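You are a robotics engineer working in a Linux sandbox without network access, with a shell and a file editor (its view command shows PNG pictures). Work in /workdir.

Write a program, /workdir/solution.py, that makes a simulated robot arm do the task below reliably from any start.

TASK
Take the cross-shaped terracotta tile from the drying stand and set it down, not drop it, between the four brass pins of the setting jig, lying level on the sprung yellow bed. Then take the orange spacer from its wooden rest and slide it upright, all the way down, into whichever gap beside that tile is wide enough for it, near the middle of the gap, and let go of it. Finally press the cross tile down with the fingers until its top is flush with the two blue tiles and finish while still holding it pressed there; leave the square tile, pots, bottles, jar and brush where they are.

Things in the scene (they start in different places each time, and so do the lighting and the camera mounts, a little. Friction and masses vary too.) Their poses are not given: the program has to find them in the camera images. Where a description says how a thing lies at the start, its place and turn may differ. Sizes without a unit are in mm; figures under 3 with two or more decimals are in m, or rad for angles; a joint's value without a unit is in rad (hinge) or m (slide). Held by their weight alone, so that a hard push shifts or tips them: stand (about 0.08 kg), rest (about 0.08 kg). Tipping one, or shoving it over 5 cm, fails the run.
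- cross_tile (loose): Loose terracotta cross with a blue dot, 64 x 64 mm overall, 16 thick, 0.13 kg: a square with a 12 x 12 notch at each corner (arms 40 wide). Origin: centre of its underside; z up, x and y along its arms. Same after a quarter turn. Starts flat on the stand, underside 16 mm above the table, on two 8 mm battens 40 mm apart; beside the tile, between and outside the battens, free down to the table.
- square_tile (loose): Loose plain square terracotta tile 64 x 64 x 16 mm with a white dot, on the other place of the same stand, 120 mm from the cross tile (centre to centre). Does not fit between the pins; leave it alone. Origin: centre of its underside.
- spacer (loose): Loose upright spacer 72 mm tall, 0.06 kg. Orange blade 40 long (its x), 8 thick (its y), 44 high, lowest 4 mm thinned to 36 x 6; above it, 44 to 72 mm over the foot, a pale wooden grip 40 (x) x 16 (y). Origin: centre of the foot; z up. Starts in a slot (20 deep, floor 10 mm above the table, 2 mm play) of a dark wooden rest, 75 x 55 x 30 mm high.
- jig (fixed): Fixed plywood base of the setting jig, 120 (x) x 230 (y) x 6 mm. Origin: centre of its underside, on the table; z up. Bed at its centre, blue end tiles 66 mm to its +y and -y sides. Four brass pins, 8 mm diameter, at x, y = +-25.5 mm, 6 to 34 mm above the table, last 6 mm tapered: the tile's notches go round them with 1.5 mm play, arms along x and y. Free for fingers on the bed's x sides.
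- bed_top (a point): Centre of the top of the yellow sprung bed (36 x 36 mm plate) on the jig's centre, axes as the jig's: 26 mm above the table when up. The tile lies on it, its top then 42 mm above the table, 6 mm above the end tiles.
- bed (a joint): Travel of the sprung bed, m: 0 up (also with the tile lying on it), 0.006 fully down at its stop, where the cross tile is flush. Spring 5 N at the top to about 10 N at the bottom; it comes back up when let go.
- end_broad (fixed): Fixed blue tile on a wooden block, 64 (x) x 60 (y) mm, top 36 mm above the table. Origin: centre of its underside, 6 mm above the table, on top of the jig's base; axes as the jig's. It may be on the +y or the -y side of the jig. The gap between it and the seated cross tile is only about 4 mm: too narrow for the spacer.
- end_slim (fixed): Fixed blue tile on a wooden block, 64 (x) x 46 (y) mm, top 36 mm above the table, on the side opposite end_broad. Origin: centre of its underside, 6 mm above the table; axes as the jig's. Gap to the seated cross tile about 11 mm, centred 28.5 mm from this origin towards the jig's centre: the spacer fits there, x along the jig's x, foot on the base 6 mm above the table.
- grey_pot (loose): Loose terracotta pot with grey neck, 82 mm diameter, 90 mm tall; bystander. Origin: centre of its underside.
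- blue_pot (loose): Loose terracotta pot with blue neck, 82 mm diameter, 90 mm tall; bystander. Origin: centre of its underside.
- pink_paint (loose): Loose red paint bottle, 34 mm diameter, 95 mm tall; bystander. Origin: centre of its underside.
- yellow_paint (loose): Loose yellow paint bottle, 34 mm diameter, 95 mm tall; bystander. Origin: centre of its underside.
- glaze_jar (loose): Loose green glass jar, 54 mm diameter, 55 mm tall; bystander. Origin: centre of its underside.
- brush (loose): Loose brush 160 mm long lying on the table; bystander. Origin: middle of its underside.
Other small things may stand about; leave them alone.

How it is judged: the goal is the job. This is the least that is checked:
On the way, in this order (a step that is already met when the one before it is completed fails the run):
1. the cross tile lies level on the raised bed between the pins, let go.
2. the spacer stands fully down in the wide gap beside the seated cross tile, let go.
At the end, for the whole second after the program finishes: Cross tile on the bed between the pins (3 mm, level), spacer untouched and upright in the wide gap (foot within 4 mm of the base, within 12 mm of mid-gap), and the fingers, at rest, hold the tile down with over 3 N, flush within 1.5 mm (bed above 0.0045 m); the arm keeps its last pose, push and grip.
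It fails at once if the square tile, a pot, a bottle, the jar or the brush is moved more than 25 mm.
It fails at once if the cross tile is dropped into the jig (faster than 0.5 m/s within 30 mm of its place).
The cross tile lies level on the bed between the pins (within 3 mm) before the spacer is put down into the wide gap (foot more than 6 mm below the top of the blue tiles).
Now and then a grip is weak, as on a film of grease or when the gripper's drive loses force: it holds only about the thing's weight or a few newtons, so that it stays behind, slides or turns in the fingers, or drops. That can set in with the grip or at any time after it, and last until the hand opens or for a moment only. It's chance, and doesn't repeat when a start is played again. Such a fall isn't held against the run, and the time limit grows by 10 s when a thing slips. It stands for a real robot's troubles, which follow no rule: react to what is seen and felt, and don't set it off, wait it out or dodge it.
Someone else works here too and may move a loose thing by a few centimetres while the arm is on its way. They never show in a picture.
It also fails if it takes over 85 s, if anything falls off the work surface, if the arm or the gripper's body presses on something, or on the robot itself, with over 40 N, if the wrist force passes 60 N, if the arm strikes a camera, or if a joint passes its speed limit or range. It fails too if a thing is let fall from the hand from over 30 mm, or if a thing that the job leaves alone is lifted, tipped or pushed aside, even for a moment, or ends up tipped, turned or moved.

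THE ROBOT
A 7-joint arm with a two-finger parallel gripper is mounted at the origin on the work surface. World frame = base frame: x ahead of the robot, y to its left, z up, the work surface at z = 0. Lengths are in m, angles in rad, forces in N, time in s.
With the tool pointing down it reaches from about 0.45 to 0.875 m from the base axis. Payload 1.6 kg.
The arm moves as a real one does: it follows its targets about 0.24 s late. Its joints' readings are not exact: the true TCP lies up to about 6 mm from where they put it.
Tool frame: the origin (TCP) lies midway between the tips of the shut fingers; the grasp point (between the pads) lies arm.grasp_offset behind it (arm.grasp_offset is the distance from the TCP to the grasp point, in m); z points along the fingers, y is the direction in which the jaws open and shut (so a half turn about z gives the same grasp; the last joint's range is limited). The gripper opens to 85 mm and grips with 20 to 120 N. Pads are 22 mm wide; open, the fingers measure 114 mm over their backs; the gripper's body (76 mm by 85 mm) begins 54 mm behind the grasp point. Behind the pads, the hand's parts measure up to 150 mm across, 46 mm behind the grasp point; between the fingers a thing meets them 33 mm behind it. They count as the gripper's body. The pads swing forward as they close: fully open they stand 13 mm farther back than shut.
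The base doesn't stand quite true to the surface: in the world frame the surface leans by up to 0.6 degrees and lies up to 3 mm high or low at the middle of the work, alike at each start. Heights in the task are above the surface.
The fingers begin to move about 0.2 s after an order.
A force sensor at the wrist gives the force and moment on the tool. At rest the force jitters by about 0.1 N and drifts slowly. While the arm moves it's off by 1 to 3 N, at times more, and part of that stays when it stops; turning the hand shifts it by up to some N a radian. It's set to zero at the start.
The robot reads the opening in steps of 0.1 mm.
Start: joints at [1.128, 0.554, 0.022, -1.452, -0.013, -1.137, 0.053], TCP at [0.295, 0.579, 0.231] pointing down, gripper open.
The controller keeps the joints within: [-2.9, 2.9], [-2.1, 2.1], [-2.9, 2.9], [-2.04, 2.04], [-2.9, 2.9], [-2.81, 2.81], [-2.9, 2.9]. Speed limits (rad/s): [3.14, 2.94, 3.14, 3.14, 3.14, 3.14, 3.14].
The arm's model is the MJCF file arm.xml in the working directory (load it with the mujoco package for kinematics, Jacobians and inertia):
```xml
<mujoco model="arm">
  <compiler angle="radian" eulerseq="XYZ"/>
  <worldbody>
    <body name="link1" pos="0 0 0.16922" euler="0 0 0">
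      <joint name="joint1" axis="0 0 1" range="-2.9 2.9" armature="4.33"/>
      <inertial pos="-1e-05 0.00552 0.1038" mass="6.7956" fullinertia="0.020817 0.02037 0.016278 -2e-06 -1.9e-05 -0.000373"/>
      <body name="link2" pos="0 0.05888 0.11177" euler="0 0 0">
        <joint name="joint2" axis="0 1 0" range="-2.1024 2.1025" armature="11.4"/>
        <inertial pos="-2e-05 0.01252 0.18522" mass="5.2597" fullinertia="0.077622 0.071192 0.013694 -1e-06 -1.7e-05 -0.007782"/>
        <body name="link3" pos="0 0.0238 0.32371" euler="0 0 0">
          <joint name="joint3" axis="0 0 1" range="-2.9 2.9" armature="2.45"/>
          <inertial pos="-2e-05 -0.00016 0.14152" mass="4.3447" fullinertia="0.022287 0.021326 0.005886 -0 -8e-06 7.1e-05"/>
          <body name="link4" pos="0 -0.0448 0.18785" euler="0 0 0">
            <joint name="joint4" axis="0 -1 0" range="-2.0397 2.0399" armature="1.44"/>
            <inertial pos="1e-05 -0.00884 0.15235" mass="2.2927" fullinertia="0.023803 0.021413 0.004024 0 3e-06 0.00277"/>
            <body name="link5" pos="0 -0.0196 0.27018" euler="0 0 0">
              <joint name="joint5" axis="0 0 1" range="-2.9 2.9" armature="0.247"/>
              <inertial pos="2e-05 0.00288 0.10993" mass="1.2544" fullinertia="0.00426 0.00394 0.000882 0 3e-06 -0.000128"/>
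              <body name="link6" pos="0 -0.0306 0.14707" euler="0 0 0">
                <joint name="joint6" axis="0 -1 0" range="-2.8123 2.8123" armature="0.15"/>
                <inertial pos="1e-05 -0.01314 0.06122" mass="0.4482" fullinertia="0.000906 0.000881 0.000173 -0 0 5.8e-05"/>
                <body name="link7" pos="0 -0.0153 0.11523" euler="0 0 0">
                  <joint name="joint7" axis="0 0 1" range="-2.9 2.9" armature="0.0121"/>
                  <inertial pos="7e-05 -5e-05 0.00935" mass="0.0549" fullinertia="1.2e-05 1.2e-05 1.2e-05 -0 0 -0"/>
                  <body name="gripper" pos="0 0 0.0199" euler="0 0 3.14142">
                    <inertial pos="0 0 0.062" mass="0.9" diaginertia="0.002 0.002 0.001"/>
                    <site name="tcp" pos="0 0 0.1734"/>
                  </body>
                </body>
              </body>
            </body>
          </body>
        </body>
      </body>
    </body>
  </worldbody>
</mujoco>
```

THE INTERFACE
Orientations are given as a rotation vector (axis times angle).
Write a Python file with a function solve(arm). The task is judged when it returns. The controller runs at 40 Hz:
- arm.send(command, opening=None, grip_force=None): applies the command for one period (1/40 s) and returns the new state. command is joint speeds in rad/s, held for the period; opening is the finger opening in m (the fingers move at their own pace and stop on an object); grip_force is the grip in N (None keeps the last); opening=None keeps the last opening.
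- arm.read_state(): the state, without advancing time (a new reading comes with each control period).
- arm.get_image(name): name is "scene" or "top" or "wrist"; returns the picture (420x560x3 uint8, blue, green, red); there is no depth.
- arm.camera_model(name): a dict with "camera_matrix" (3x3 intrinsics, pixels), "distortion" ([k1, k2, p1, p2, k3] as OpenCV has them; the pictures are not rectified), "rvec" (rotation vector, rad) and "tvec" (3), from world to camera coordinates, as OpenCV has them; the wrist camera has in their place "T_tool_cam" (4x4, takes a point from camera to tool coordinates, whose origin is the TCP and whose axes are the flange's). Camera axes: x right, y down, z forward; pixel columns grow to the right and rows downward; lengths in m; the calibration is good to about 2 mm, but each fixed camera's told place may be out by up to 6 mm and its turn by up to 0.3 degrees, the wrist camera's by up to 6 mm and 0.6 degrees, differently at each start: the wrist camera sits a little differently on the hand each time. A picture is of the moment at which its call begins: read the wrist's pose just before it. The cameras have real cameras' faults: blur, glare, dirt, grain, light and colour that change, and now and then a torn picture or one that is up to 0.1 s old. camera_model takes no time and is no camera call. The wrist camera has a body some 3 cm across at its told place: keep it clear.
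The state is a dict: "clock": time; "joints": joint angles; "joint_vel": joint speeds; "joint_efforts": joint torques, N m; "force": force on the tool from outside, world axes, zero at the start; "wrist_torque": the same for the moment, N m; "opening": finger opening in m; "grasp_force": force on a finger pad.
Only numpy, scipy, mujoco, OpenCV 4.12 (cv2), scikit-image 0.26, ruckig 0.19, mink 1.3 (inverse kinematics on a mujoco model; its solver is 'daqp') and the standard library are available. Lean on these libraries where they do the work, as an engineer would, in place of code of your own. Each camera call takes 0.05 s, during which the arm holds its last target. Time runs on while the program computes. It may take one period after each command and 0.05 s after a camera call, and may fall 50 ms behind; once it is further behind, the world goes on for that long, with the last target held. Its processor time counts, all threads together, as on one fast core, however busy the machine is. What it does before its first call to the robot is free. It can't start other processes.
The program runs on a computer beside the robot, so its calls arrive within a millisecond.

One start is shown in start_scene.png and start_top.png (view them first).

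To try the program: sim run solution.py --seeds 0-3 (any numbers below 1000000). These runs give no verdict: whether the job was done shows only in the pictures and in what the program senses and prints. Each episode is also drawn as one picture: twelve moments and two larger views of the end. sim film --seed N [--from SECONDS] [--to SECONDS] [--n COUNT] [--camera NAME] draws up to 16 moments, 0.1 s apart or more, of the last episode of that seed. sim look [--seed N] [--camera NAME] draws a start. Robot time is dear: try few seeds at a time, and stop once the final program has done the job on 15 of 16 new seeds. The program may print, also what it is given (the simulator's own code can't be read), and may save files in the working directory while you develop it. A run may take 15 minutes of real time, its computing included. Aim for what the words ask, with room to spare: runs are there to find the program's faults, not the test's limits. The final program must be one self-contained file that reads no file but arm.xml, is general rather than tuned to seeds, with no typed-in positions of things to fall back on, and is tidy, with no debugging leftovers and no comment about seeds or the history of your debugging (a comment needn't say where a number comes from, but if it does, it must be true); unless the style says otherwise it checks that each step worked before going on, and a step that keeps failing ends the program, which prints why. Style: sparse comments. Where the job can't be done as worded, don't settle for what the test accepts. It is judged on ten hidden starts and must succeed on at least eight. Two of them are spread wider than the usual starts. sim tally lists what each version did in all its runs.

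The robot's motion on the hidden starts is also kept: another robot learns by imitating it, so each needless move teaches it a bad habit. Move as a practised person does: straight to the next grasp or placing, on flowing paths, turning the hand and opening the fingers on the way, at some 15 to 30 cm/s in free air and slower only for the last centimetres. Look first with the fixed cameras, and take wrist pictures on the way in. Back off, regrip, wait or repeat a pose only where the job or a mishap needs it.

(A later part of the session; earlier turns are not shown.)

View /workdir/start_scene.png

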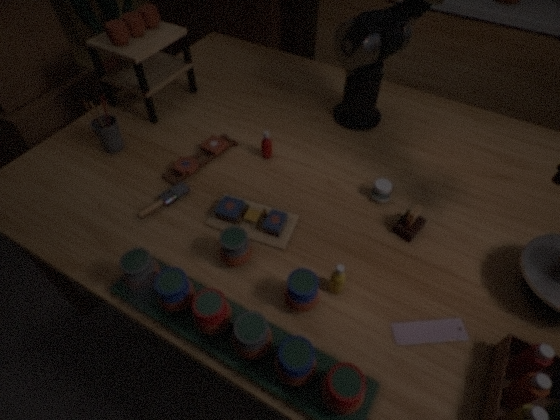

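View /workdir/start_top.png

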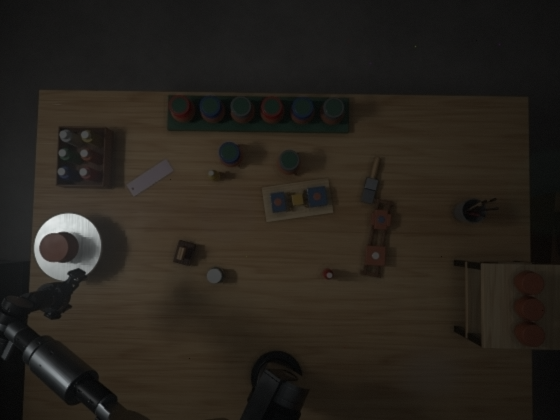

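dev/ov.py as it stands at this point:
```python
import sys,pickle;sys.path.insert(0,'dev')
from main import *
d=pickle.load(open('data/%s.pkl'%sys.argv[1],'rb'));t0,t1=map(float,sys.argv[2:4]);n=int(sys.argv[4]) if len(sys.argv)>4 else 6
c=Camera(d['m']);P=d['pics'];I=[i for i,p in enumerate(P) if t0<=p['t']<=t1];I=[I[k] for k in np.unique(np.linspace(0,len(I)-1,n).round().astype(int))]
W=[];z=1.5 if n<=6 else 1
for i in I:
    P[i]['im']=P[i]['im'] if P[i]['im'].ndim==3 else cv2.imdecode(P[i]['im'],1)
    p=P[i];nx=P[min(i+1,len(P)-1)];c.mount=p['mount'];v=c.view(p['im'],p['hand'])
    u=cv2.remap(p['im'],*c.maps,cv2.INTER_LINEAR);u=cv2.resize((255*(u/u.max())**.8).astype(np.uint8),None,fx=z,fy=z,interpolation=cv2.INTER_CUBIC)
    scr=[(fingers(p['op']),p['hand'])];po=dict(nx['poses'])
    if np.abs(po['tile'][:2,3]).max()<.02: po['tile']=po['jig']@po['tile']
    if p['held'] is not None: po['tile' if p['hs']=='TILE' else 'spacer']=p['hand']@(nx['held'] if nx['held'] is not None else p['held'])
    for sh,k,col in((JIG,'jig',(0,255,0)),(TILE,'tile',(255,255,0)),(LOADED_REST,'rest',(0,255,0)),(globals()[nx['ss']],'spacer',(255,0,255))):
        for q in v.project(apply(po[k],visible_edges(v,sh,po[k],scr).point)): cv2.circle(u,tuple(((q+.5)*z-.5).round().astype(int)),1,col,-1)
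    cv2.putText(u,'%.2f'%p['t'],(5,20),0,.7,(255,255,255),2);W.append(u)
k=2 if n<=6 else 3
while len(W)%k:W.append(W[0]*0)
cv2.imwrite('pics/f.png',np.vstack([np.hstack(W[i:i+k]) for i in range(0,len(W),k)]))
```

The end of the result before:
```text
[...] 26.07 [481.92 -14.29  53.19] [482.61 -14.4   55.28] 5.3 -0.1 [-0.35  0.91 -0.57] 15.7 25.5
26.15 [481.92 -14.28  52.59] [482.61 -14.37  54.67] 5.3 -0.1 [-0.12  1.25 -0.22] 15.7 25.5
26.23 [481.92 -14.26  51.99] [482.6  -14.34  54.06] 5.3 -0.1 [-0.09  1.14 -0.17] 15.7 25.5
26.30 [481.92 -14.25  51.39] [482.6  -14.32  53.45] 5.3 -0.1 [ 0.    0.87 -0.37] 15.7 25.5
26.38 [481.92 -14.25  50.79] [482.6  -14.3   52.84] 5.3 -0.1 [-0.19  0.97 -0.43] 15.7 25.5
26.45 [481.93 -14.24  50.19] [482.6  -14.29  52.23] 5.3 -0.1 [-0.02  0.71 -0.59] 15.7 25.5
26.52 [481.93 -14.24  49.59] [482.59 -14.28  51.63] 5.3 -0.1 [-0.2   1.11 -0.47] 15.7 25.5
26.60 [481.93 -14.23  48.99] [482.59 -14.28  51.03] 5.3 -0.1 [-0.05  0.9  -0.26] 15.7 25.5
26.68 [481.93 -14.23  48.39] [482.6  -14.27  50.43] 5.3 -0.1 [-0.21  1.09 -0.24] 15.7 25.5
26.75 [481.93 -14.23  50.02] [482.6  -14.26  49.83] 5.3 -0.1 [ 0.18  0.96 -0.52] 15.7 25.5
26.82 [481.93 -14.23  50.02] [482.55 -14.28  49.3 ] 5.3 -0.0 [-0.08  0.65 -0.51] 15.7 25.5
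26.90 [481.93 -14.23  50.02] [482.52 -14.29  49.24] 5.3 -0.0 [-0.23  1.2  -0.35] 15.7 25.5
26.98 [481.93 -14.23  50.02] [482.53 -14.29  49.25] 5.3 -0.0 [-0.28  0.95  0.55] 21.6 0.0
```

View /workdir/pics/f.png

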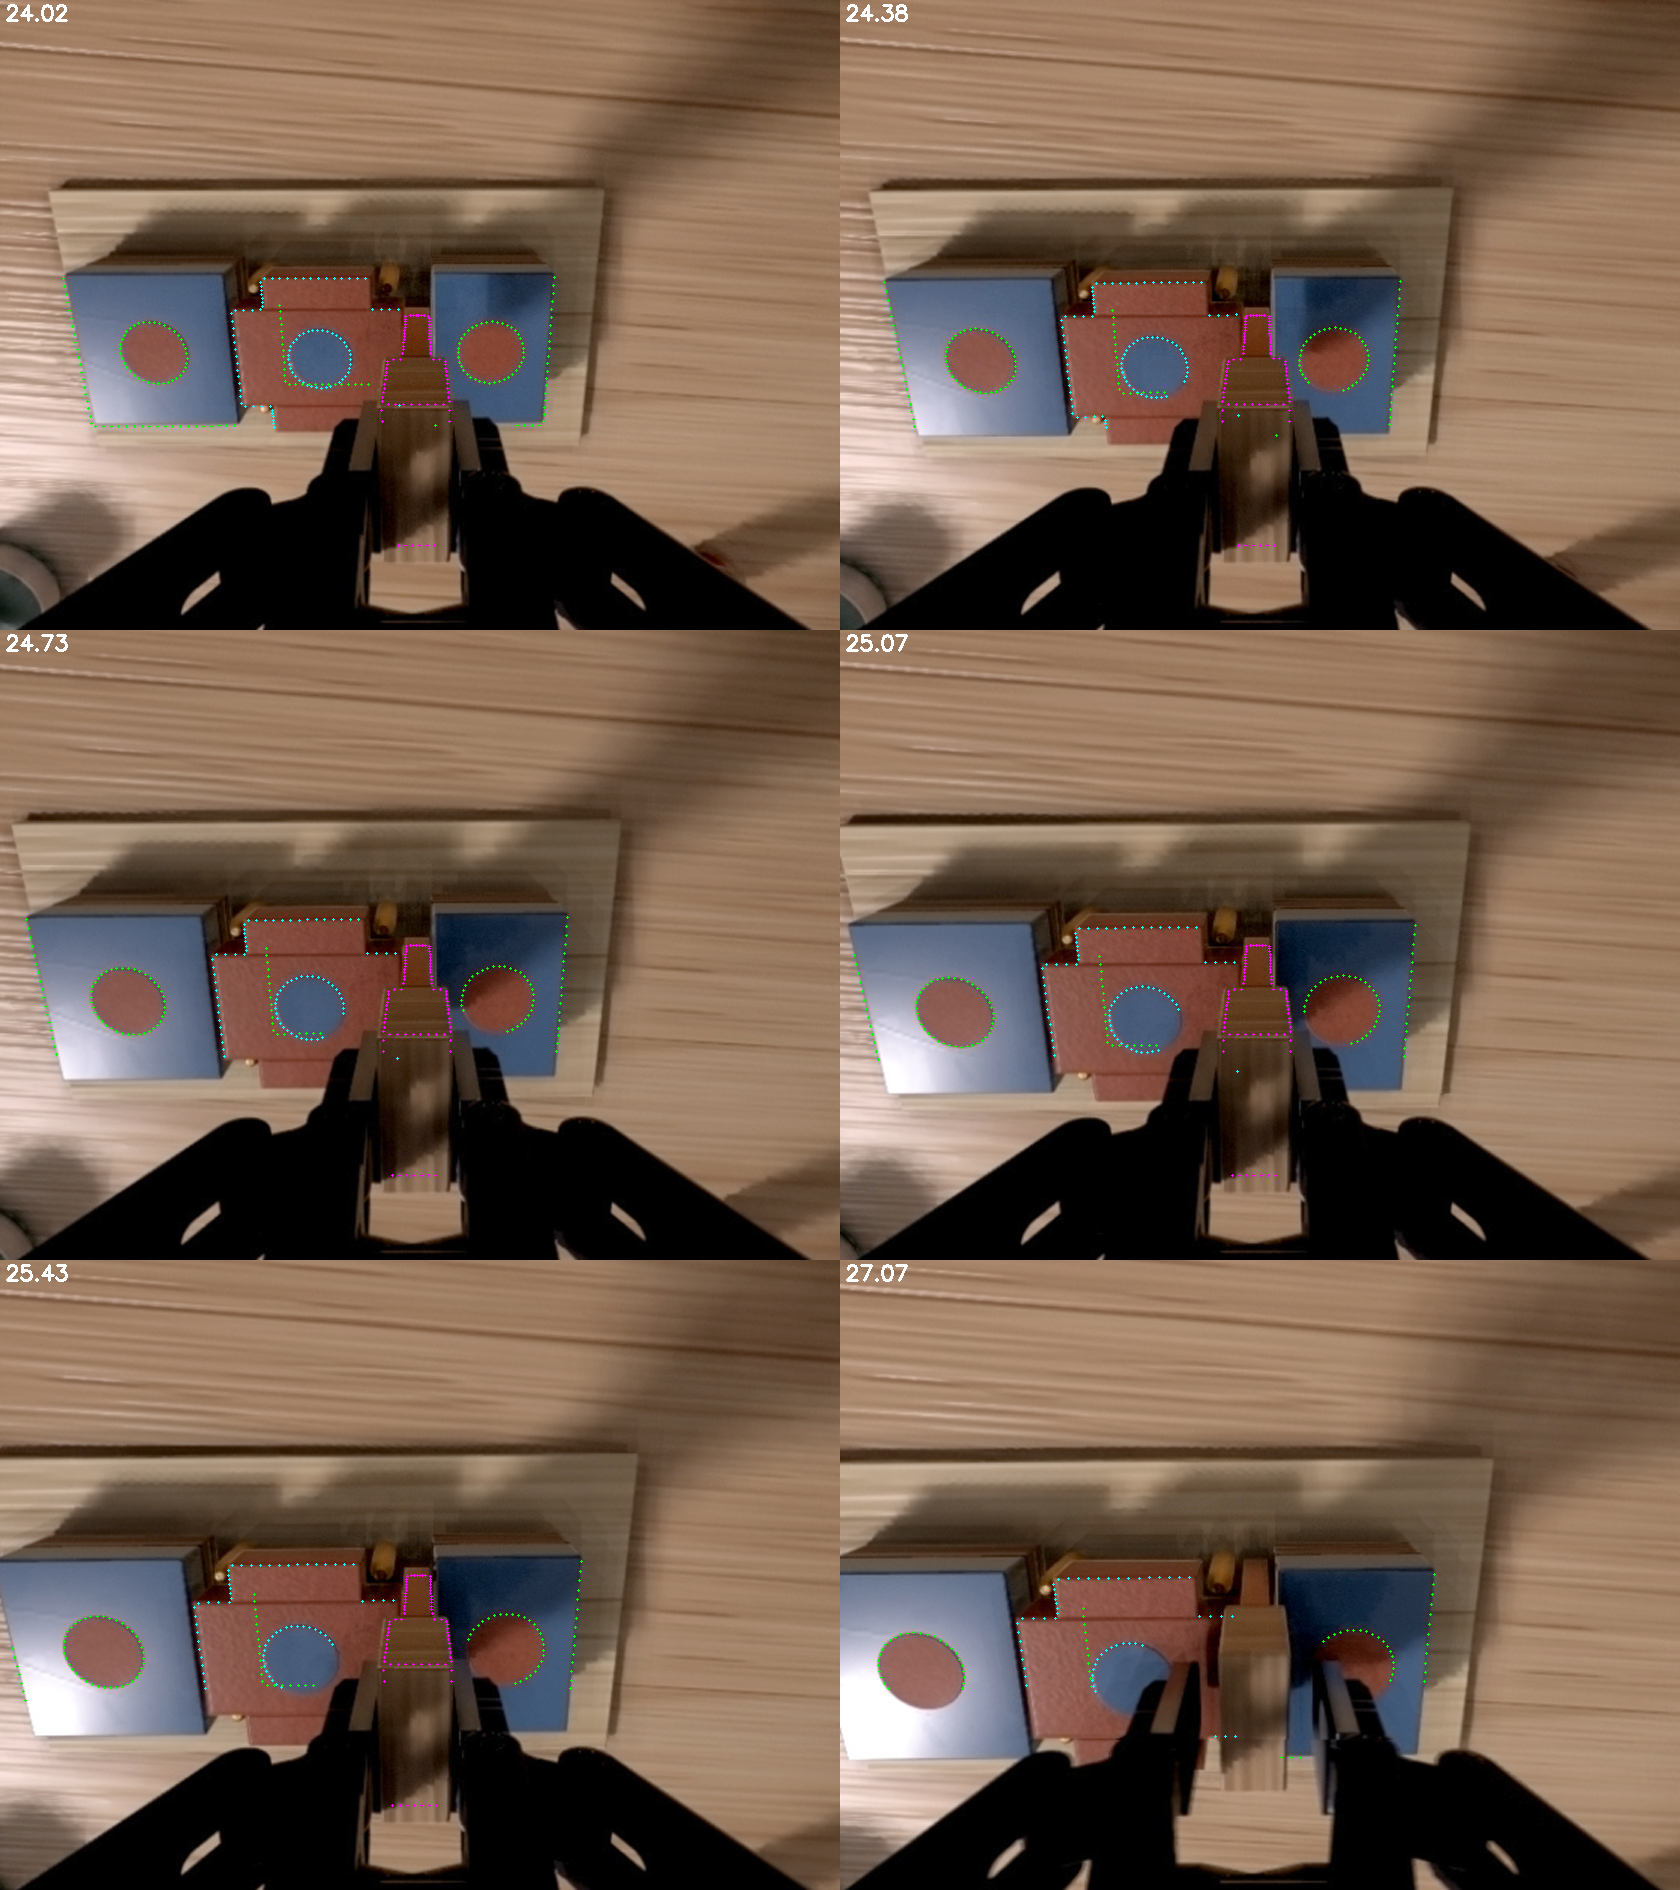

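```bash
cd /workdir && awk '$1>16.2 && $1<20.4' data/r24025228995.txt | cut -c1-150;  awk '$1>28.1 && $1<34.7' data/r24025228995.txt | grep -v "see TILE\|see JIG"| cut -c1-150; python dev/ov.py r24025228995 18.8 20.8 6
```

View /workdir/pics/f.png

```text
 18.10 match LOADED_REST 0.432 [557.5 435.    0.    0.    0.   40. ]
 18.10 see LOADED_REST 0.506 [562.4  432.29   6.54  -0.03  -0.05  42.99]
 18.27 match LOADED_REST 0.557 [560. 435.   0.   0.   0.  40.]
 18.27 see LOADED_REST 0.674 [555.67 433.95  -7.07   0.15   0.02  41.37]
 18.27 see SPACER 0.471 [556.36 433.81   2.93   0.71   0.92  41.39]
 18.45 match LOADED_REST 0.580 [556.34 439.6   -6.99   0.     0.    41.37]
 18.45 see LOADED_REST 0.766 [555.59 438.1   -6.65  -0.03  -0.03  40.63]
 18.45 see SPACER 0.571 [555.52 438.58   3.     0.75   0.41  38.86]
 18.62 match LOADED_REST 0.572 [556.04 431.48  -6.79   0.     0.    41.  ]
 18.62 see LOADED_REST 0.648 [554.88 432.07  -9.99   0.03  -0.01  40.91]
 18.62 see SPACER 0.783 [555.03 432.22  -0.09   0.81   0.75  40.83]
 18.80 match LOADED_REST 0.562 [560.73 433.9   -7.07   0.     0.    40.91]
 18.80 see LOADED_REST 0.684 [554.04 431.4  -11.41   0.03   0.01  40.91]
 18.80 see SPACER 0.666 [554.35 431.4   -1.44   1.71   0.98  39.51]
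 18.98 match LOADED_REST 0.168 [563.23 436.4   -7.07   0.     0.    40.91]
 18.98 see LOADED_REST 0.699 [553.13 430.61 -11.84   0.02  -0.    40.91]
 18.98 see SPACER 0.535 [553.5  430.32  -1.83   1.64   1.04  39.88]
 19.15 match LOADED_REST 0.155 [561.55 436.39 -11.39   0.     0.    40.91]
 19.15 see LOADED_REST 0.674 [552.75 430.23 -11.69  -0.03   0.02  40.94]
 19.15 see SPACER 0.454 [553.48 429.65  -1.64   1.14   1.1   40.58]
 19.32 match LOADED_REST 0.154 [561.12 435.98 -11.4    0.     0.    40.91]
 19.32 see LOADED_REST 0.699 [552.65 430.25 -11.67   0.03   0.01  40.89]
 19.32 see SPACER 0.567 [553.73 429.22  -1.6    0.6    0.9   42.22]
 19.50 match LOADED_REST 0.149 [560.45 435.42 -11.68   0.     0.    40.91]
 19.50 see LOADED_REST 0.688 [552.54 430.34 -11.08   0.02   0.04  40.96]
 19.50 see SPACER 0.561 [553.17 429.74  -1.23   0.98   0.9   42.32]
 19.68 match LOADED_REST 0.150 [560.21 435.35 -11.15   0.     0.    40.93]
 19.68 see LOADED_REST 0.620 [552.14 430.25 -10.65   0.     0.02  40.87]
 19.68 see SPACER 0.528 [552.53 429.59   0.47   1.22   1.38  41.99]
 20.35 gripped 0.016 25.698
 20.38 rise 0.969 0.391 -2.000
 20.38 see SPACER 0.654 [  0.19  -0.08 -47.17  -0.1    0.08   0.  ]
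 28.55 match LOADED_GAP 0.627 [ 484.63  -15.06   -0.13    0.      0.   -174.73]
 28.55 see LOADED_GAP 1.000 [ 481.61  -15.65   -3.84   -0.03    0.05 -174.35]
 28.55 see SPACER 0.555 [ 481.65  -15.96    2.3     1.42   -0.53 -175.59]
 28.73 see LOADED_GAP 1.000 [ 481.69  -15.7    -4.06   -0.     -0.02 -174.61]
 28.73 see SPACER 0.578 [ 481.7   -15.98    2.07    1.3    -0.42 -175.63]
 28.90 see LOADED_GAP 1.000 [ 481.48  -15.73   -3.96    0.03    0.02 -174.34]
 28.90 see SPACER 0.564 [ 481.49  -15.96    2.6     1.29    0.11 -175.5 ]
 29.07 see LOADED_GAP 1.000 [ 481.52  -15.62   -3.35    0.01    0.04 -174.41]
 29.07 see SPACER 0.586 [ 481.29  -15.96    3.04    1.47    0.63 -175.66]
 29.25 see LOADED_GAP 1.000 [ 481.35  -15.62   -3.26   -0.01    0.01 -174.67]
 29.25 see SPACER 0.611 [ 482.2   -15.69    1.72    1.3    -0.82 -176.79]
 29.43 see LOADED_GAP 1.000 [ 481.44  -15.55   -3.09   -0.03   -0.01 -175.02]
 29.43 see SPACER 0.563 [ 481.48  -15.78    3.12    1.06   -1.42 -175.04]
 29.60 see LOADED_GAP 1.000 [ 481.41  -15.5    -2.62   -0.06   -0.04 -174.81]
 29.60 see SPACER 0.429 [ 481.65  -15.57    3.35    0.83   -0.44 -174.54]
 29.77 see LOADED_GAP 0.977 [ 481.63  -15.42   -4.48   -0.04   -0.02 -174.96]
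 29.77 see SPACER 0.458 [ 481.43  -16.06    2.42    1.2    -0.6  -175.23]
 30.30 gripped 0.016 25.228
 30.32 rise 0.385 0.101 -15.000
 30.32 see SPACER 0.205 [  0.1   -0.13 -47.67   0.02   0.27  -0.02]
 30.32 match JIG 0.406 [ 478.68   22.28   -0.13    0.      0.   -174.73]
 30.50 rise 0.414 0.129 -15.000
 30.50 see SPACER 0.327 [ -0.32  -0.73 -62.63   0.13  -0.32  -0.07]
 30.68 rise 0.368 0.125 0.000
 30.68 see SPACER 0.353 [ -0.33  -0.78 -62.62   0.11  -0.31  -0.08]
 30.85 rise 0.411 0.147 0.500
 30.85 see SPACER 0.424 [ -0.23  -0.81 -62.63   0.05  -0.17  -0.1 ]
 31.02 rise 0.506 0.145 0.500
 31.02 see SPACER 0.517 [ -0.25  -0.63 -62.62  -0.03  -0.17  -0.09]
 31.20 rise 0.531 0.173 0.000
 31.20 see SPACER 0.426 [ -0.2   -0.36 -62.63   0.12  -0.15  -0.05]
 31.38 rise 0.471 0.166 0.500
 31.38 see SPACER 0.250 [ -0.19   0.23 -62.63  -0.02  -0.14   0.02]
 31.55 rise 0.461 0.157 0.500
 31.55 see SPACER 0.437 [ -0.16  -0.09 -62.63   0.07  -0.13  -0.02]
 31.73 rise 0.518 0.158 0.000
 31.73 see SPACER 0.359 [ -0.2   -0.42 -62.63   0.12  -0.15  -0.06]
 31.90 rise 0.492 0.152 0.000
 31.90 see SPACER 0.381 [ -0.18  -0.3  -62.63   0.15  -0.14  -0.03]
 32.08 rise 0.467 0.124 0.500
 32.08 see SPACER 0.337 [ -0.22  -0.47 -62.63   0.08  -0.16  -0.07]
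 32.25 rise 0.432 0.136 0.500
 32.25 see SPACER 0.470 [ -0.23  -0.8  -62.63  -0.01  -0.18  -0.11]
 32.42 rise 0.444 0.124 0.500
 32.42 see SPACER 0.392 [ -0.24  -0.69 -62.62   0.09  -0.17  -0.09]
 32.60 rise 0.433 0.134 0.500
 32.60 see SPACER 0.464 [ -0.26  -0.76 -62.62   0.07  -0.19  -0.09]
 32.77 rise 0.424 0.135 0.500
 32.77 see SPACER 0.475 [ -0.32  -0.84 -62.62   0.03  -0.2   -0.11]
 32.95 rise 0.401 0.131 0.500
 32.95 see SPACER 0.448 [ -0.27  -0.79 -62.63   0.07  -0.21  -0.1 ]
 34.25 held [ -0.26  -0.79 -62.62   0.05  -0.2   -0.11] jig [ 478.81   22.51   -0.05   -0.47   -0.01 -174.76]
 34.52 rise 0.338 0.120 -10.500
 34.60 rise 0.240 0.077 -19.000
 34.60 inspect [ -0.06  37.15   1.08  -0.01  -0.06 179.91] [np.float64(-0.0105), np.float64(-0.019)]
 34.60 MISHAP the spacer does not stand on the base in the middle of the gap
```

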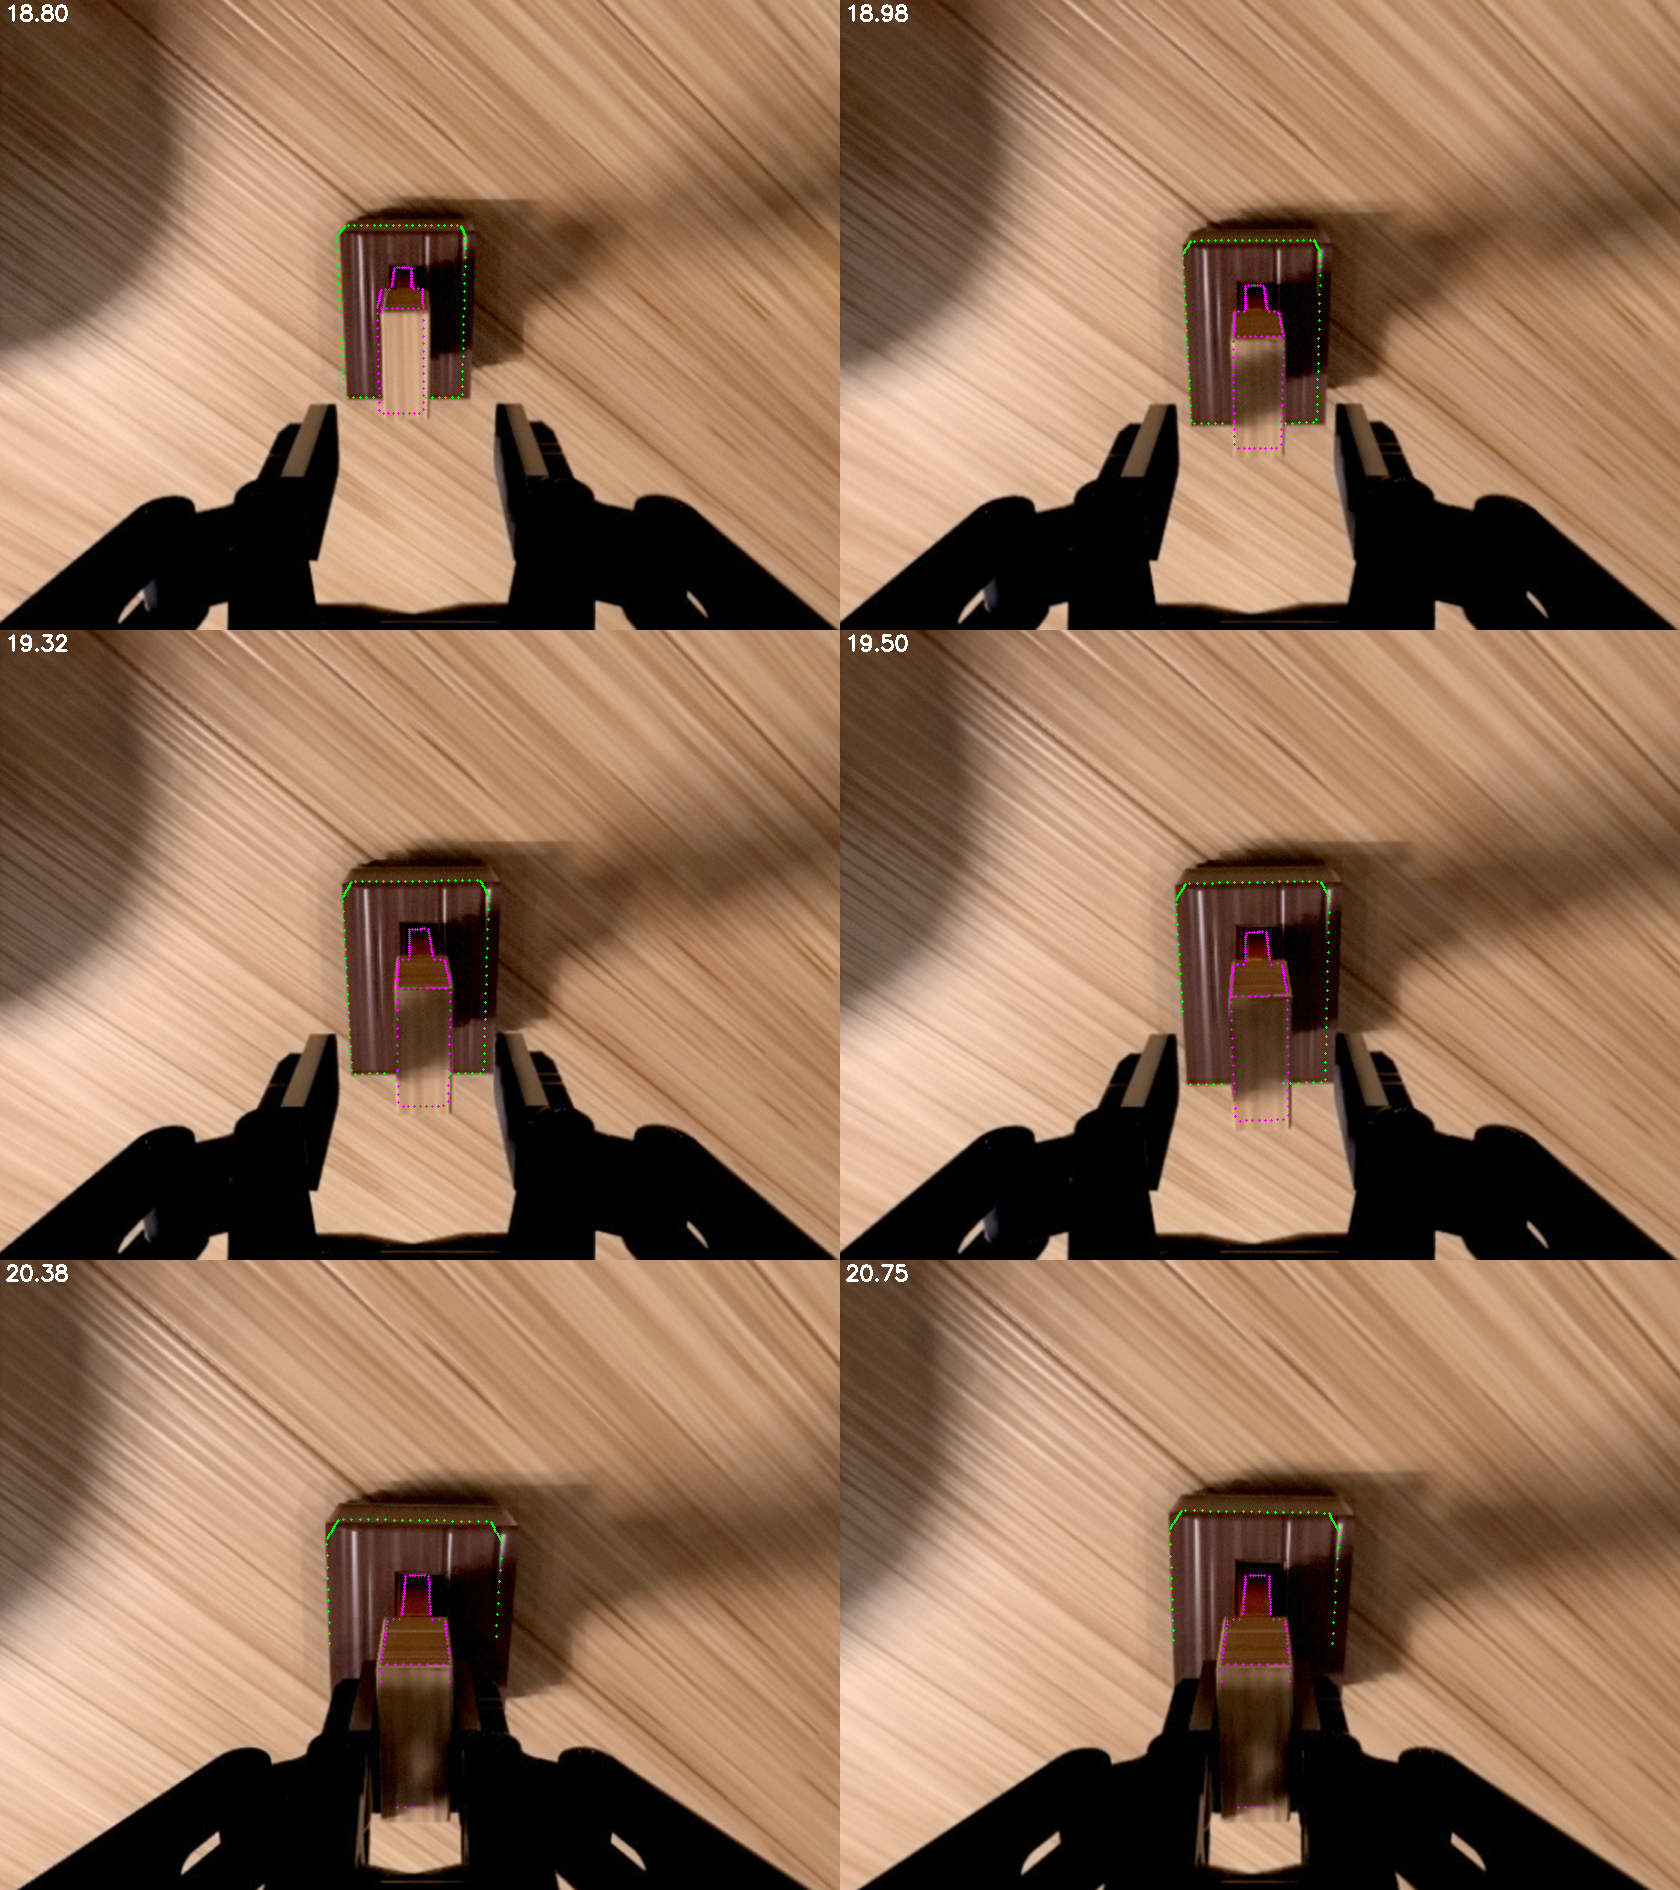

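```bash
cd /workdir && cat > dev/t12.py <<'E'
import sys,pickle,glob;sys.path.insert(0,'dev')
import main as M
from main import *
M.log=lambda*a:0
def mk(edges,creaseany):
    sh=Shape([Box((75, 55, 30), (0, 0, 15), DARK, edges, DARKER)]+LOADED_REST.boxes[1:],radius=62, top=30, period=np.pi, emphasis=(1, .35, .35), rival=REST)
    return sh
V=[mk('all',0),mk('all creases',0)]
for f in sorted(glob.glob('data/r*.pkl')):
    try: d=pickle.load(open(f,'rb'))
    except Exception: continue
    if 'm' not in d: continue
    c=Camera(d['m']);P=d['pics'];I=[]
    for i,p in enumerate(P[:-1]):
        if p.get('hs')=='SPACER':break
        if p['held'] is None and 'rest' in p['poses'] and apart(p['poses']['rest'],p['hand'])<.06:I.append(i)
    if not I:continue
    R=P[I[-1]+1]['poses']['rest'];jz=P[I[-1]]['poses']['jig'][2,3]
    print(f[5:-4],'rest',np.round(R[:3,3]*1e3,1),'jig z %.1f'%(jz*1e3))
    for sh in V:
      out=[]
      for i in I[-7:]:
        p=P[i];im=p['im'] if p['im'].ndim==3 else cv2.imdecode(p['im'],1)
        c.mount=p['mount'];v=c.view(im,p['hand']);scr=[(fingers(p['op']),p['hand'])]
        res=[]
        for dz in (-4,0,4):
            S=sh.settled(R).copy();piv=apply(S,sh.pivot);ray=piv-v.eye
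            S[:3,3]+=ray*(jz+dz*MM-S[2,3])/ray[2]
            res.append(fit(v,sh,S,UPRIGHT,scr))
        q,T=res[1];q2,T2=best(res);out.append('%.2f/%4.1f %.2f/%4.1f'%(q,T[2,3]*1e3,q2,T2[2,3]*1e3))
      print('    ',' | '.join(out))
E
python dev/t12.py
```

```text
r22001079996 rest [510.9 354.4   1.9] jig z -0.7
     0.79/ 0.2 0.79/-0.1 | 0.73/ 1.8 0.74/ 1.6 | 0.70/ 1.9 0.70/ 1.7 | 0.72/ 2.1 0.72/ 2.0 | 0.72/ 1.9 0.74/ 1.7 | 0.71/ 1.8 0.71/ 1.7 | 0.65/ 1.8 0.67/ 1.9
     0.67/ 0.2 0.67/ 0.2 | 0.78/ 2.2 0.78/ 2.1 | 0.76/ 2.3 0.77/ 2.4 | 0.81/ 2.3 0.81/ 2.2 | 0.79/ 2.3 0.79/ 2.2 | 0.76/ 2.2 0.77/ 2.2 | 0.72/ 2.4 0.72/ 2.3
r22015335063 rest [476.4 473.6   3.1] jig z -1.1
     0.85/ 2.7 0.85/ 2.4 | 0.93/ 3.0 0.95/ 2.9 | 0.92/-1.2 0.92/-1.2 | 0.93/ 3.2 0.93/ 3.2 | 0.93/ 3.2 0.93/ 3.3
     0.65/ 2.7 0.65/ 2.7 | 0.77/ 3.0 0.78/ 2.9 | 0.76/-1.2 0.76/-1.2 | 0.78/ 3.2 0.78/ 3.1 | 0.77/ 3.2 0.78/ 3.3
r22161586151 rest [512.4 411.8   3.1] jig z -0.3
     0.57/ 2.4 0.57/ 2.4 | 0.86/ 0.1 0.91/-0.2 | 0.87/ 2.5 0.87/ 2.4 | 0.82/ 2.9 0.82/ 2.8 | 0.86/ 2.8 0.86/ 2.8 | 0.86/ 2.9 0.86/ 2.8 | 0.84/ 3.1 0.84/ 3.1
     0.62/ 2.1 0.63/ 0.1 | 0.83/ 0.2 0.88/-0.6 | 0.87/ 2.7 0.87/ 2.6 | 0.83/ 3.0 0.83/ 3.0 | 0.87/ 3.0 0.87/ 2.9 | 0.88/ 3.2 0.88/ 3.1 | 0.86/ 3.3 0.87/ 3.4
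r22166912421 rest [511.9 353.2   2.3] jig z -1.3
     0.76/-4.5 0.76/-4.5 | 0.69/ 0.6 0.69/ 0.6 | 0.74/ 1.9 0.75/ 2.2 | 0.73/ 2.1 0.73/ 1.8 | 0.70/ 2.0 0.73/ 1.8
     0.76/-4.5 0.76/-4.5 | 0.71/ 2.5 0.71/ 2.7 | 0.75/ 2.7 0.76/ 2.5 | 0.78/ 2.8 0.78/ 2.8 | 0.78/ 2.6 0.78/ 2.5
r22169036746 rest [550.  356.6   3.2] jig z -0.3
     0.81/ 4.5 0.82/ 5.0 | 0.92/ 2.7 0.92/ 2.6 | 0.84/ 2.9 0.84/ 2.8 | 0.82/ 3.0 0.85/ 2.8
     0.81/ 4.5 0.82/ 5.0 | 0.92/ 2.7 0.92/ 2.6 | 0.82/ 3.3 0.82/ 3.3 | 0.82/ 3.2 0.84/ 3.1
r22169119508 rest [476.4 473.7   3.2] jig z -2.6
     0.87/ 1.7 0.88/ 1.1 | 0.92/ 2.6 0.92/ 2.6 | 0.95/ 3.0 0.95/ 2.9 | 0.87/ 1.6 0.87/ 1.6 | 0.92/ 3.1 0.92/ 3.0
     0.58/ 1.6 0.58/ 1.0 | 0.76/ 2.6 0.76/ 2.6 | 0.79/ 3.0 0.79/ 2.9 | 0.73/ 1.6 0.73/ 1.4 | 0.78/ 3.1 0.78/ 3.1
r22220056188 rest [552.6 398.9   3.1] jig z -1.0
     0.72/-1.4 0.75/-2.1 | 0.66/ 1.0 0.77/ 2.9 | 0.74/ 3.2 0.74/ 3.1 | 0.75/ 3.1 0.76/ 3.0 | 0.74/ 3.0 0.74/ 2.9
     0.72/-1.4 0.75/-2.1 | 0.66/ 1.0 0.77/ 2.9 | 0.79/ 3.3 0.79/ 3.1 | 0.80/ 3.2 0.81/ 3.1 | 0.76/ 3.1 0.76/ 3.0
r22223178523 rest [517.8 263.9   1.9] jig z -1.2
     0.92/-2.8 0.92/-2.8 | 0.94/ 0.6 0.94/ 0.6 | 0.97/ 1.6 0.97/ 1.5 | 1.00/ 1.8 1.00/ 1.8 | 0.93/-0.8 0.93/-0.9 | 0.91/ 2.2 0.91/ 2.1
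     0.73/-3.2 0.74/-2.6 | 0.95/ 1.1 0.95/ 1.2 | 0.97/ 1.6 0.97/ 1.5 | 0.96/ 2.0 0.96/ 1.9 | 0.91/-0.5 0.91/-0.6 | 0.90/ 2.3 0.90/ 2.2
r22227598692 rest [585.2 284.    2.2] jig z -1.4
     0.62/ 2.5 0.63/ 2.7 | 0.63/ 2.9 0.64/ 2.8 | 0.64/ 1.7 0.65/ 1.5 | 0.61/ 2.4 0.61/ 1.5 | 0.60/ 2.2 0.62/ 2.0 | 0.65/ 2.0 0.65/ 2.0 | 0.63/ 1.9 0.64/ 1.1
     0.65/ 2.7 0.66/ 2.8 | 0.67/ 2.9 0.67/ 3.0 | 0.66/ 2.3 0.67/ 2.2 | 0.68/ 2.6 0.68/ 2.6 | 0.67/ 2.5 0.67/ 2.5 | 0.67/ 2.4 0.67/ 2.4 | 0.65/ 2.4 0.66/ 2.5
r22228274210 rest [409.1 439.2   3.8] jig z -1.1
     0.47/ 3.1 0.53/-15.1 | 0.60/-0.2 0.62/-0.9 | 0.87/ 3.9 0.87/ 3.9 | 0.83/ 3.6 0.84/ 3.7 | 0.80/ 3.9 0.81/ 3.8 | 0.88/ 3.7 0.88/ 3.6 | 0.80/ 3.5 0.80/ 3.5
     0.52/ 3.7 0.52/ 3.7 | 0.67/ 4.0 0.71/ 5.1 | 0.78/ 4.1 0.79/ 4.2 | 0.79/ 3.9 0.79/ 3.8 | 0.78/ 4.1 0.78/ 4.0 | 0.80/ 3.9 0.81/ 4.0 | 0.76/ 3.7 0.76/ 3.7
r22640487624 rest [552.6 398.9   3.1] jig z -0.2
     0.59/ 1.0 0.72/ 3.0 | 0.74/ 3.2 0.74/ 3.1 | 0.77/ 3.4 0.78/ 3.5 | 0.74/ 3.0 0.74/ 2.9 | 0.73/ 2.9 0.73/ 2.8 | 0.71/ 2.8 0.71/ 2.9 | 0.77/-0.1 0.80/ 0.1
     0.59/ 1.0 0.72/ 3.0 | 0.79/ 3.3 0.79/ 3.2 | 0.82/ 3.5 0.82/ 3.4 | 0.80/ 3.2 0.80/ 3.1 | 0.78/ 3.0 0.78/ 2.9 | 0.77/ 2.9 0.77/ 2.9 | 0.78/-0.0 0.80/ 0.3
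r22642571562 rest [577.9 341.6   2.8] jig z -0.5
     0.93/ 2.5 0.93/ 2.4 | 0.75/-0.4 0.76/-0.5 | 0.84/ 2.6 0.84/ 2.5 | 0.83/ 2.7 0.83/ 2.7 | 0.83/ 2.7 0.83/ 2.7 | 0.80/ 2.5 0.81/ 2.5 | 0.81/-0.1 0.81/-0.1
     0.93/ 2.5 0.93/ 2.4 | 0.68/-0.4 0.68/-0.4 | 0.74/ 2.6 0.75/ 2.6 | 0.79/ 2.8 0.79/ 2.8 | 0.76/ 2.7 0.76/ 2.7 | 0.75/ 2.6 0.77/ 2.6 | 0.66/-0.0 0.69/ 0.1
r22647109761 rest [585.2 284.    2.3] jig z 0.3
     0.63/ 2.7 0.63/ 3.1 | 0.63/ 2.2 0.64/ 2.1 | 0.59/ 2.4 0.60/ 2.2 | 0.63/ 2.0 0.63/ 2.0 | 0.64/ 2.1 0.65/ 1.5 | 0.62/ 2.3 0.64/ 1.8 | 0.57/ 1.7 0.59/ 1.0
     0.68/ 3.1 0.68/ 3.2 | 0.67/ 2.5 0.67/ 2.5 | 0.67/ 2.6 0.67/ 2.6 | 0.66/ 2.5 0.66/ 2.4 | 0.66/ 2.5 0.67/ 2.7 | 0.63/ 2.6 0.63/ 2.5 | 0.61/ 2.5 0.62/ 2.5
r22655279046 rest [507.8 329.1   2. ] jig z -0.5
     0.97/ 1.7 0.97/ 1.6 | 0.96/ 1.8 0.96/ 1.8 | 0.93/ 2.0 0.93/ 1.9 | 0.92/ 2.0 0.92/ 2.0 | 0.93/ 1.9 0.93/ 1.9 | 0.90/ 1.9 0.90/ 1.9 | 0.89/ 1.9 0.90/ 1.9
     0.88/ 1.8 0.89/ 1.8 | 0.88/ 2.0 0.88/ 1.9 | 0.86/ 2.1 0.86/ 2.0 | 0.85/ 2.1 0.85/ 2.0 | 0.84/ 2.0 0.85/ 1.9 | 0.84/ 2.0 0.84/ 1.9 | 0.82/ 2.0 0.84/ 2.0
r22892046495 rest [551.4 248.9   1.6] jig z -0.0
     0.73/-4.1 0.74/-4.6 | 0.92/ 1.5 0.92/ 1.7 | 0.76/ 1.8 0.77/ 1.7 | 0.72/ 1.6 0.73/ 1.6 | 0.73/-0.0 0.74/ 0.1 | 0.71/ 1.5 0.75/ 1.4 | 0.69/ 1.5 0.69/ 1.5
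     0.73/-4.1 0.74/-4.6 | 0.93/ 1.6 0.93/ 1.4 | 0.81/ 1.9 0.81/ 1.9 | 0.76/ 1.8 0.77/ 1.7 | 0.77/-0.1 0.77/-0.2 | 0.76/ 1.6 0.77/ 1.5 | 0.71/ 1.7 0.71/ 1.6
r22898545640 rest [400.9 383.1   2.1] jig z -0.4
     0.83/ 2.1 0.83/ 2.1 | 0.84/ 2.1 0.84/ 2.1 | 0.76/-1.6 0.76/-1.6 | 0.74/ 2.1 0.74/ 2.2 | 0.80/ 2.2 0.80/ 2.2 | 0.75/-2.6 0.75/-2.6 | 0.80/ 2.0 0.80/ 1.9
     0.85/ 2.3 0.85/ 2.3 | 0.83/ 2.3 0.83/ 2.3 | 0.78/-1.4 0.78/-1.5 | 0.77/ 2.3 0.77/ 2.2 | 0.83/ 2.3 0.83/ 2.3 | 0.78/-2.4 0.79/-2.4 | 0.81/ 2.0 0.81/ 2.0
r22899705209 rest [498.8 239.7   2. ] jig z -0.2
     0.97/ 1.8 0.97/ 1.7 | 0.94/ 1.8 0.95/ 1.9 | 0.93/ 2.0 0.94/ 1.9 | 0.94/ 2.0 0.94/ 1.9 | 0.95/ 1.2 0.95/ 1.1 | 0.92/ 2.0 0.92/ 1.9 | 0.90/ 1.9 0.91/ 1.9
     0.97/ 2.0 0.97/ 1.9 | 0.95/ 2.0 0.95/ 2.0 | 0.92/ 2.1 0.92/ 2.2 | 0.95/ 2.1 0.95/ 2.0 | 0.95/ 1.2 0.95/ 1.2 | 0.92/ 2.1 0.92/ 2.1 | 0.92/ 2.0 0.93/ 2.0
r22922949997 rest [630.6 244.7   2.2] jig z 0.5
     0.87/ 0.6 0.87/ 0.6 | 0.73/-6.3 0.73/-7.0 | 0.72/ 2.1 0.72/ 2.1 | 0.74/ 1.9 0.75/ 1.7 | 0.64/ 2.2 0.65/ 2.1 | 0.62/ 1.7 0.64/ 1.6 | 0.65/ 1.3 0.72/ 1.4
     0.87/ 0.6 0.87/ 0.6 | 0.73/-6.3 0.73/-7.0 | 0.68/ 2.4 0.68/ 2.6 | 0.71/ 2.2 0.71/ 2.3 | 0.71/ 2.2 0.71/ 2.2 | 0.70/ 2.0 0.70/ 1.9 | 0.67/ 1.8 0.69/ 1.9
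r22960351264 rest [346.2 408.5   3.6] jig z 0.4
     0.80/ 2.1 0.81/ 2.2 | 0.86/ 3.0 0.86/ 2.9 | 0.85/ 3.6 0.86/ 3.5 | 0.87/ 3.4 0.87/ 3.4 | 0.84/ 3.6 0.84/ 3.5 | 0.81/ 3.3 0.82/ 3.3 | 0.81/ 0.6 0.81/ 0.6
     0.67/ 2.1 0.68/ 2.3 | 0.76/ 3.2 0.76/ 3.1 | 0.87/ 3.9 0.88/ 3.9 | 0.88/ 3.7 0.88/ 3.7 | 0.88/ 3.7 0.88/ 3.6 | 0.83/ 3.5 0.84/ 3.5 | 0.84/ 0.7 0.84/ 0.7
r22967603971 rest [596.2 283.4   2.7] jig z -0.1
     0.96/ 2.6 0.96/ 2.5 | 0.96/-0.3 0.97/-0.4 | 0.96/ 2.7 0.96/ 2.6 | 0.95/ 2.7 0.95/ 2.7 | 0.97/ 2.7 0.97/ 2.7 | 0.97/ 2.5 0.97/ 2.5 | 1.00/ 2.5 1.00/ 2.5
     0.80/ 2.6 0.80/ 2.5 | 0.80/-0.3 0.80/-0.4 | 0.79/ 2.7 0.79/ 2.6 | 0.79/ 2.7 0.79/ 2.7 | 0.81/ 2.7 0.81/ 2.7 | 0.81/ 2.5 0.81/ 2.5 | 0.81/ 2.5 0.81/ 2.5
r22979742882 rest [429.5 311.1   2.7] jig z -0.4
     0.71/ 2.1 0.73/ 1.8 | 0.77/ 2.7 0.77/ 2.5 | 0.84/ 2.7 0.84/ 2.8 | 0.79/ 2.7 0.80/ 2.8 | 0.81/ 2.5 0.82/ 2.5 | 0.86/ 2.6 0.86/ 2.6 | 0.87/ 0.6 0.87/ 0.6
     0.57/ 1.1 0.59/ 0.5 | 0.67/ 2.5 0.68/ 2.4 | 0.72/ 2.8 0.73/ 2.9 | 0.71/ 2.6 0.71/ 2.7 | 0.69/ 2.6 0.69/ 2.6 | 0.72/ 2.5 0.72/ 2.4 | 0.67/ 1.7 0.70/ 1.2
r22991019772 rest [602.6 364.    1.6] jig z 0.8
     0.71/ 1.8 0.71/ 2.0 | 0.69/ 0.9 0.70/ 0.6 | 0.75/ 1.7 0.75/ 1.7 | 0.76/ 1.1 0.76/ 1.1 | 0.80/ 1.6 0.80/ 1.6 | 0.72/ 1.0 0.73/ 1.2 | 0.76/ 1.6 0.77/ 1.5
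     0.73/ 3.3 0.73/ 3.3 | 0.71/ 2.5 0.71/ 2.4 | 0.71/ 3.3 0.72/ 3.2 | 0.67/ 3.3 0.67/ 3.2 | 0.73/ 3.3 0.73/ 3.3 | 0.68/ 3.2 0.68/ 3.2 | 0.65/ 3.2 0.65/ 3.1
r23143118869 rest [532.8 407.9   3.1] jig z 0.0
     0.91/ 1.3 0.94/ 1.5 | 0.93/ 2.9 0.93/ 2.8 | 0.94/ 3.1 0.95/ 3.1 | 0.95/ 2.3 0.95/ 2.2 | 0.95/ 3.1 0.96/ 3.1 | 0.93/ 3.1 0.93/ 3.1 | 0.92/ 3.1 0.92/ 3.1
     0.77/ 1.4 0.77/ 1.2 | 0.83/ 2.9 0.83/ 2.9 | 0.86/ 3.1 0.86/ 3.1 | 0.84/ 2.3 0.84/ 2.3 | 0.86/ 3.1 0.86/ 3.1 | 0.84/ 3.1 0.85/ 3.1 | 0.80/ 3.1 0.80/ 3.2
r23392286913 rest [517.1 224.1   1.4] jig z -0.2
     0.69/-0.6 0.73/-0.3 | 0.82/ 0.2 0.82/ 0.2 | 0.90/ 0.9 0.91/ 0.7 | 0.85/ 1.4 0.86/ 1.3 | 0.82/ 1.3 0.82/ 1.2 | 0.88/ 0.8 0.88/ 0.9 | 0.86/ 0.5 0.86/ 0.5
     0.72/ 1.3 0.73/ 0.9 | 0.75/ 0.6 0.76/ 0.2 | 0.80/ 1.3 0.80/ 1.2 | 0.82/ 1.8 0.82/ 1.7 | 0.81/ 1.7 0.82/ 1.6 | 0.80/ 1.7 0.82/ 1.6 | 0.81/ 1.4 0.82/ 1.1
r23417873837 rest [532.8 407.9   3.2] jig z -0.0
     0.95/ 2.1 0.95/ 1.9 | 0.93/ 3.0 0.93/ 2.9 | 0.96/ 3.1 0.96/ 3.1 | 0.95/ 3.2 0.95/ 3.2 | 0.95/ 3.2 0.96/ 3.1 | 0.94/ 3.1 0.94/ 3.1 | 0.93/ 3.1 0.93/ 3.1
     0.78/ 2.1 0.78/ 1.9 | 0.82/ 3.0 0.82/ 3.0 | 0.84/ 3.2 0.84/ 3.2 | 0.86/ 3.2 0.87/ 3.3 | 0.84/ 3.2 0.85/ 3.2 | 0.85/ 3.1 0.85/ 3.1 | 0.81/ 3.2 0.81/ 3.1
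r23551131665 rest [517.  224.1   1.2] jig z -0.1
     0.77/-1.8 0.77/-1.8 | 0.85/-0.0 0.85/-0.0 | 0.87/ 0.4 0.87/ 0.4 | 0.77/ 1.3 0.81/ 1.1 | 0.86/ 1.1 0.88/ 0.8 | 0.92/-2.4 0.93/-2.4 | 0.85/ 0.7 0.86/ 0.5
     0.76/-0.1 0.76/-0.1 | 0.74/ 1.0 0.74/ 0.4 | 0.78/ 1.8 0.78/ 1.8 | 0.74/ 2.1 0.77/ 2.0 | 0.81/ 1.6 0.81/ 1.6 | 0.89/-2.3 0.89/-2.3 | 0.75/ 1.7 0.78/ 1.6
r23841067168 rest [532.7 407.9   3.2] jig z 0.0
     0.94/ 1.0 0.94/ 1.0 | 0.95/ 2.9 0.95/ 2.8 | 0.94/ 3.1 0.95/ 3.0 | 0.95/ 2.3 0.95/ 2.3 | 0.95/ 3.0 0.96/ 3.0 | 0.93/ 3.0 0.93/ 3.0 | 0.93/ 3.2 0.93/ 3.1
     0.77/ 1.0 0.78/ 1.2 | 0.83/ 2.9 0.83/ 2.9 | 0.85/ 3.1 0.86/ 3.1 | 0.86/ 2.4 0.86/ 2.3 | 0.86/ 3.1 0.87/ 3.1 | 0.79/ 3.1 0.79/ 3.0 | 0.81/ 3.2 0.81/ 3.2
r23876935715 rest [517.1 224.1   1.3] jig z -0.3
     0.74/-3.3 0.75/-2.9 | 0.82/ 0.6 0.83/ 0.4 | 0.77/-0.2 0.77/-0.2 | 0.79/ 1.5 0.80/ 1.6 | 0.89/ 1.1 0.89/ 1.1 | 0.86/ 0.7 0.91/ 0.7 | 0.86/ 0.4 0.87/ 0.5
     0.74/-1.9 0.74/-1.9 | 0.77/ 1.4 0.78/ 1.5 | 0.72/ 1.6 0.72/ 1.6 | 0.80/ 2.0 0.80/ 2.0 | 0.83/ 1.5 0.83/ 1.4 | 0.81/ 1.5 0.84/ 1.4 | 0.79/ 1.3 0.79/ 1.3
r23953987135 rest [401.  335.7   2.2] jig z 0.3
     0.85/ 2.0 0.85/ 1.9 | 0.86/ 2.1 0.86/ 2.0 | 0.84/ 2.1 0.85/ 2.0 | 0.85/ 2.1 0.85/ 2.1 | 0.81/ 2.2 0.81/ 2.2 | 0.79/ 2.0 0.79/ 2.0 | 0.76/ 2.0 0.76/ 1.9
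     0.86/ 2.4 0.86/ 2.5 | 0.83/ 2.4 0.83/ 2.3 | 0.82/ 2.4 0.82/ 2.4 | 0.85/ 2.3 0.85/ 2.2 | 0.81/ 2.4 0.81/ 2.3 | 0.78/ 2.2 0.78/ 2.1 | 0.73/ 2.0 0.73/ 2.0
r24025228995 rest [552.6 430.3 -11.1] jig z 0.0
     0.60/-9.0 0.60/-9.3 | 0.68/-11.0 0.68/-11.1 | 0.70/-11.5 0.70/-11.7 | 0.67/-11.2 0.67/-11.2 | 0.71/-11.3 0.71/-11.3 | 0.70/-10.8 0.70/-10.8 | 0.66/-10.1 0.66/-10.1
     0.51/-9.1 0.51/-9.7 | 0.58/-10.9 0.59/-11.1 | 0.60/-11.5 0.72/ 3.1 | 0.59/-11.1 0.69/ 3.6 | 0.64/-11.2 0.71/ 3.5 | 0.59/-10.8 0.69/ 3.4 | 0.67/ 3.3 0.67/ 3.3
```

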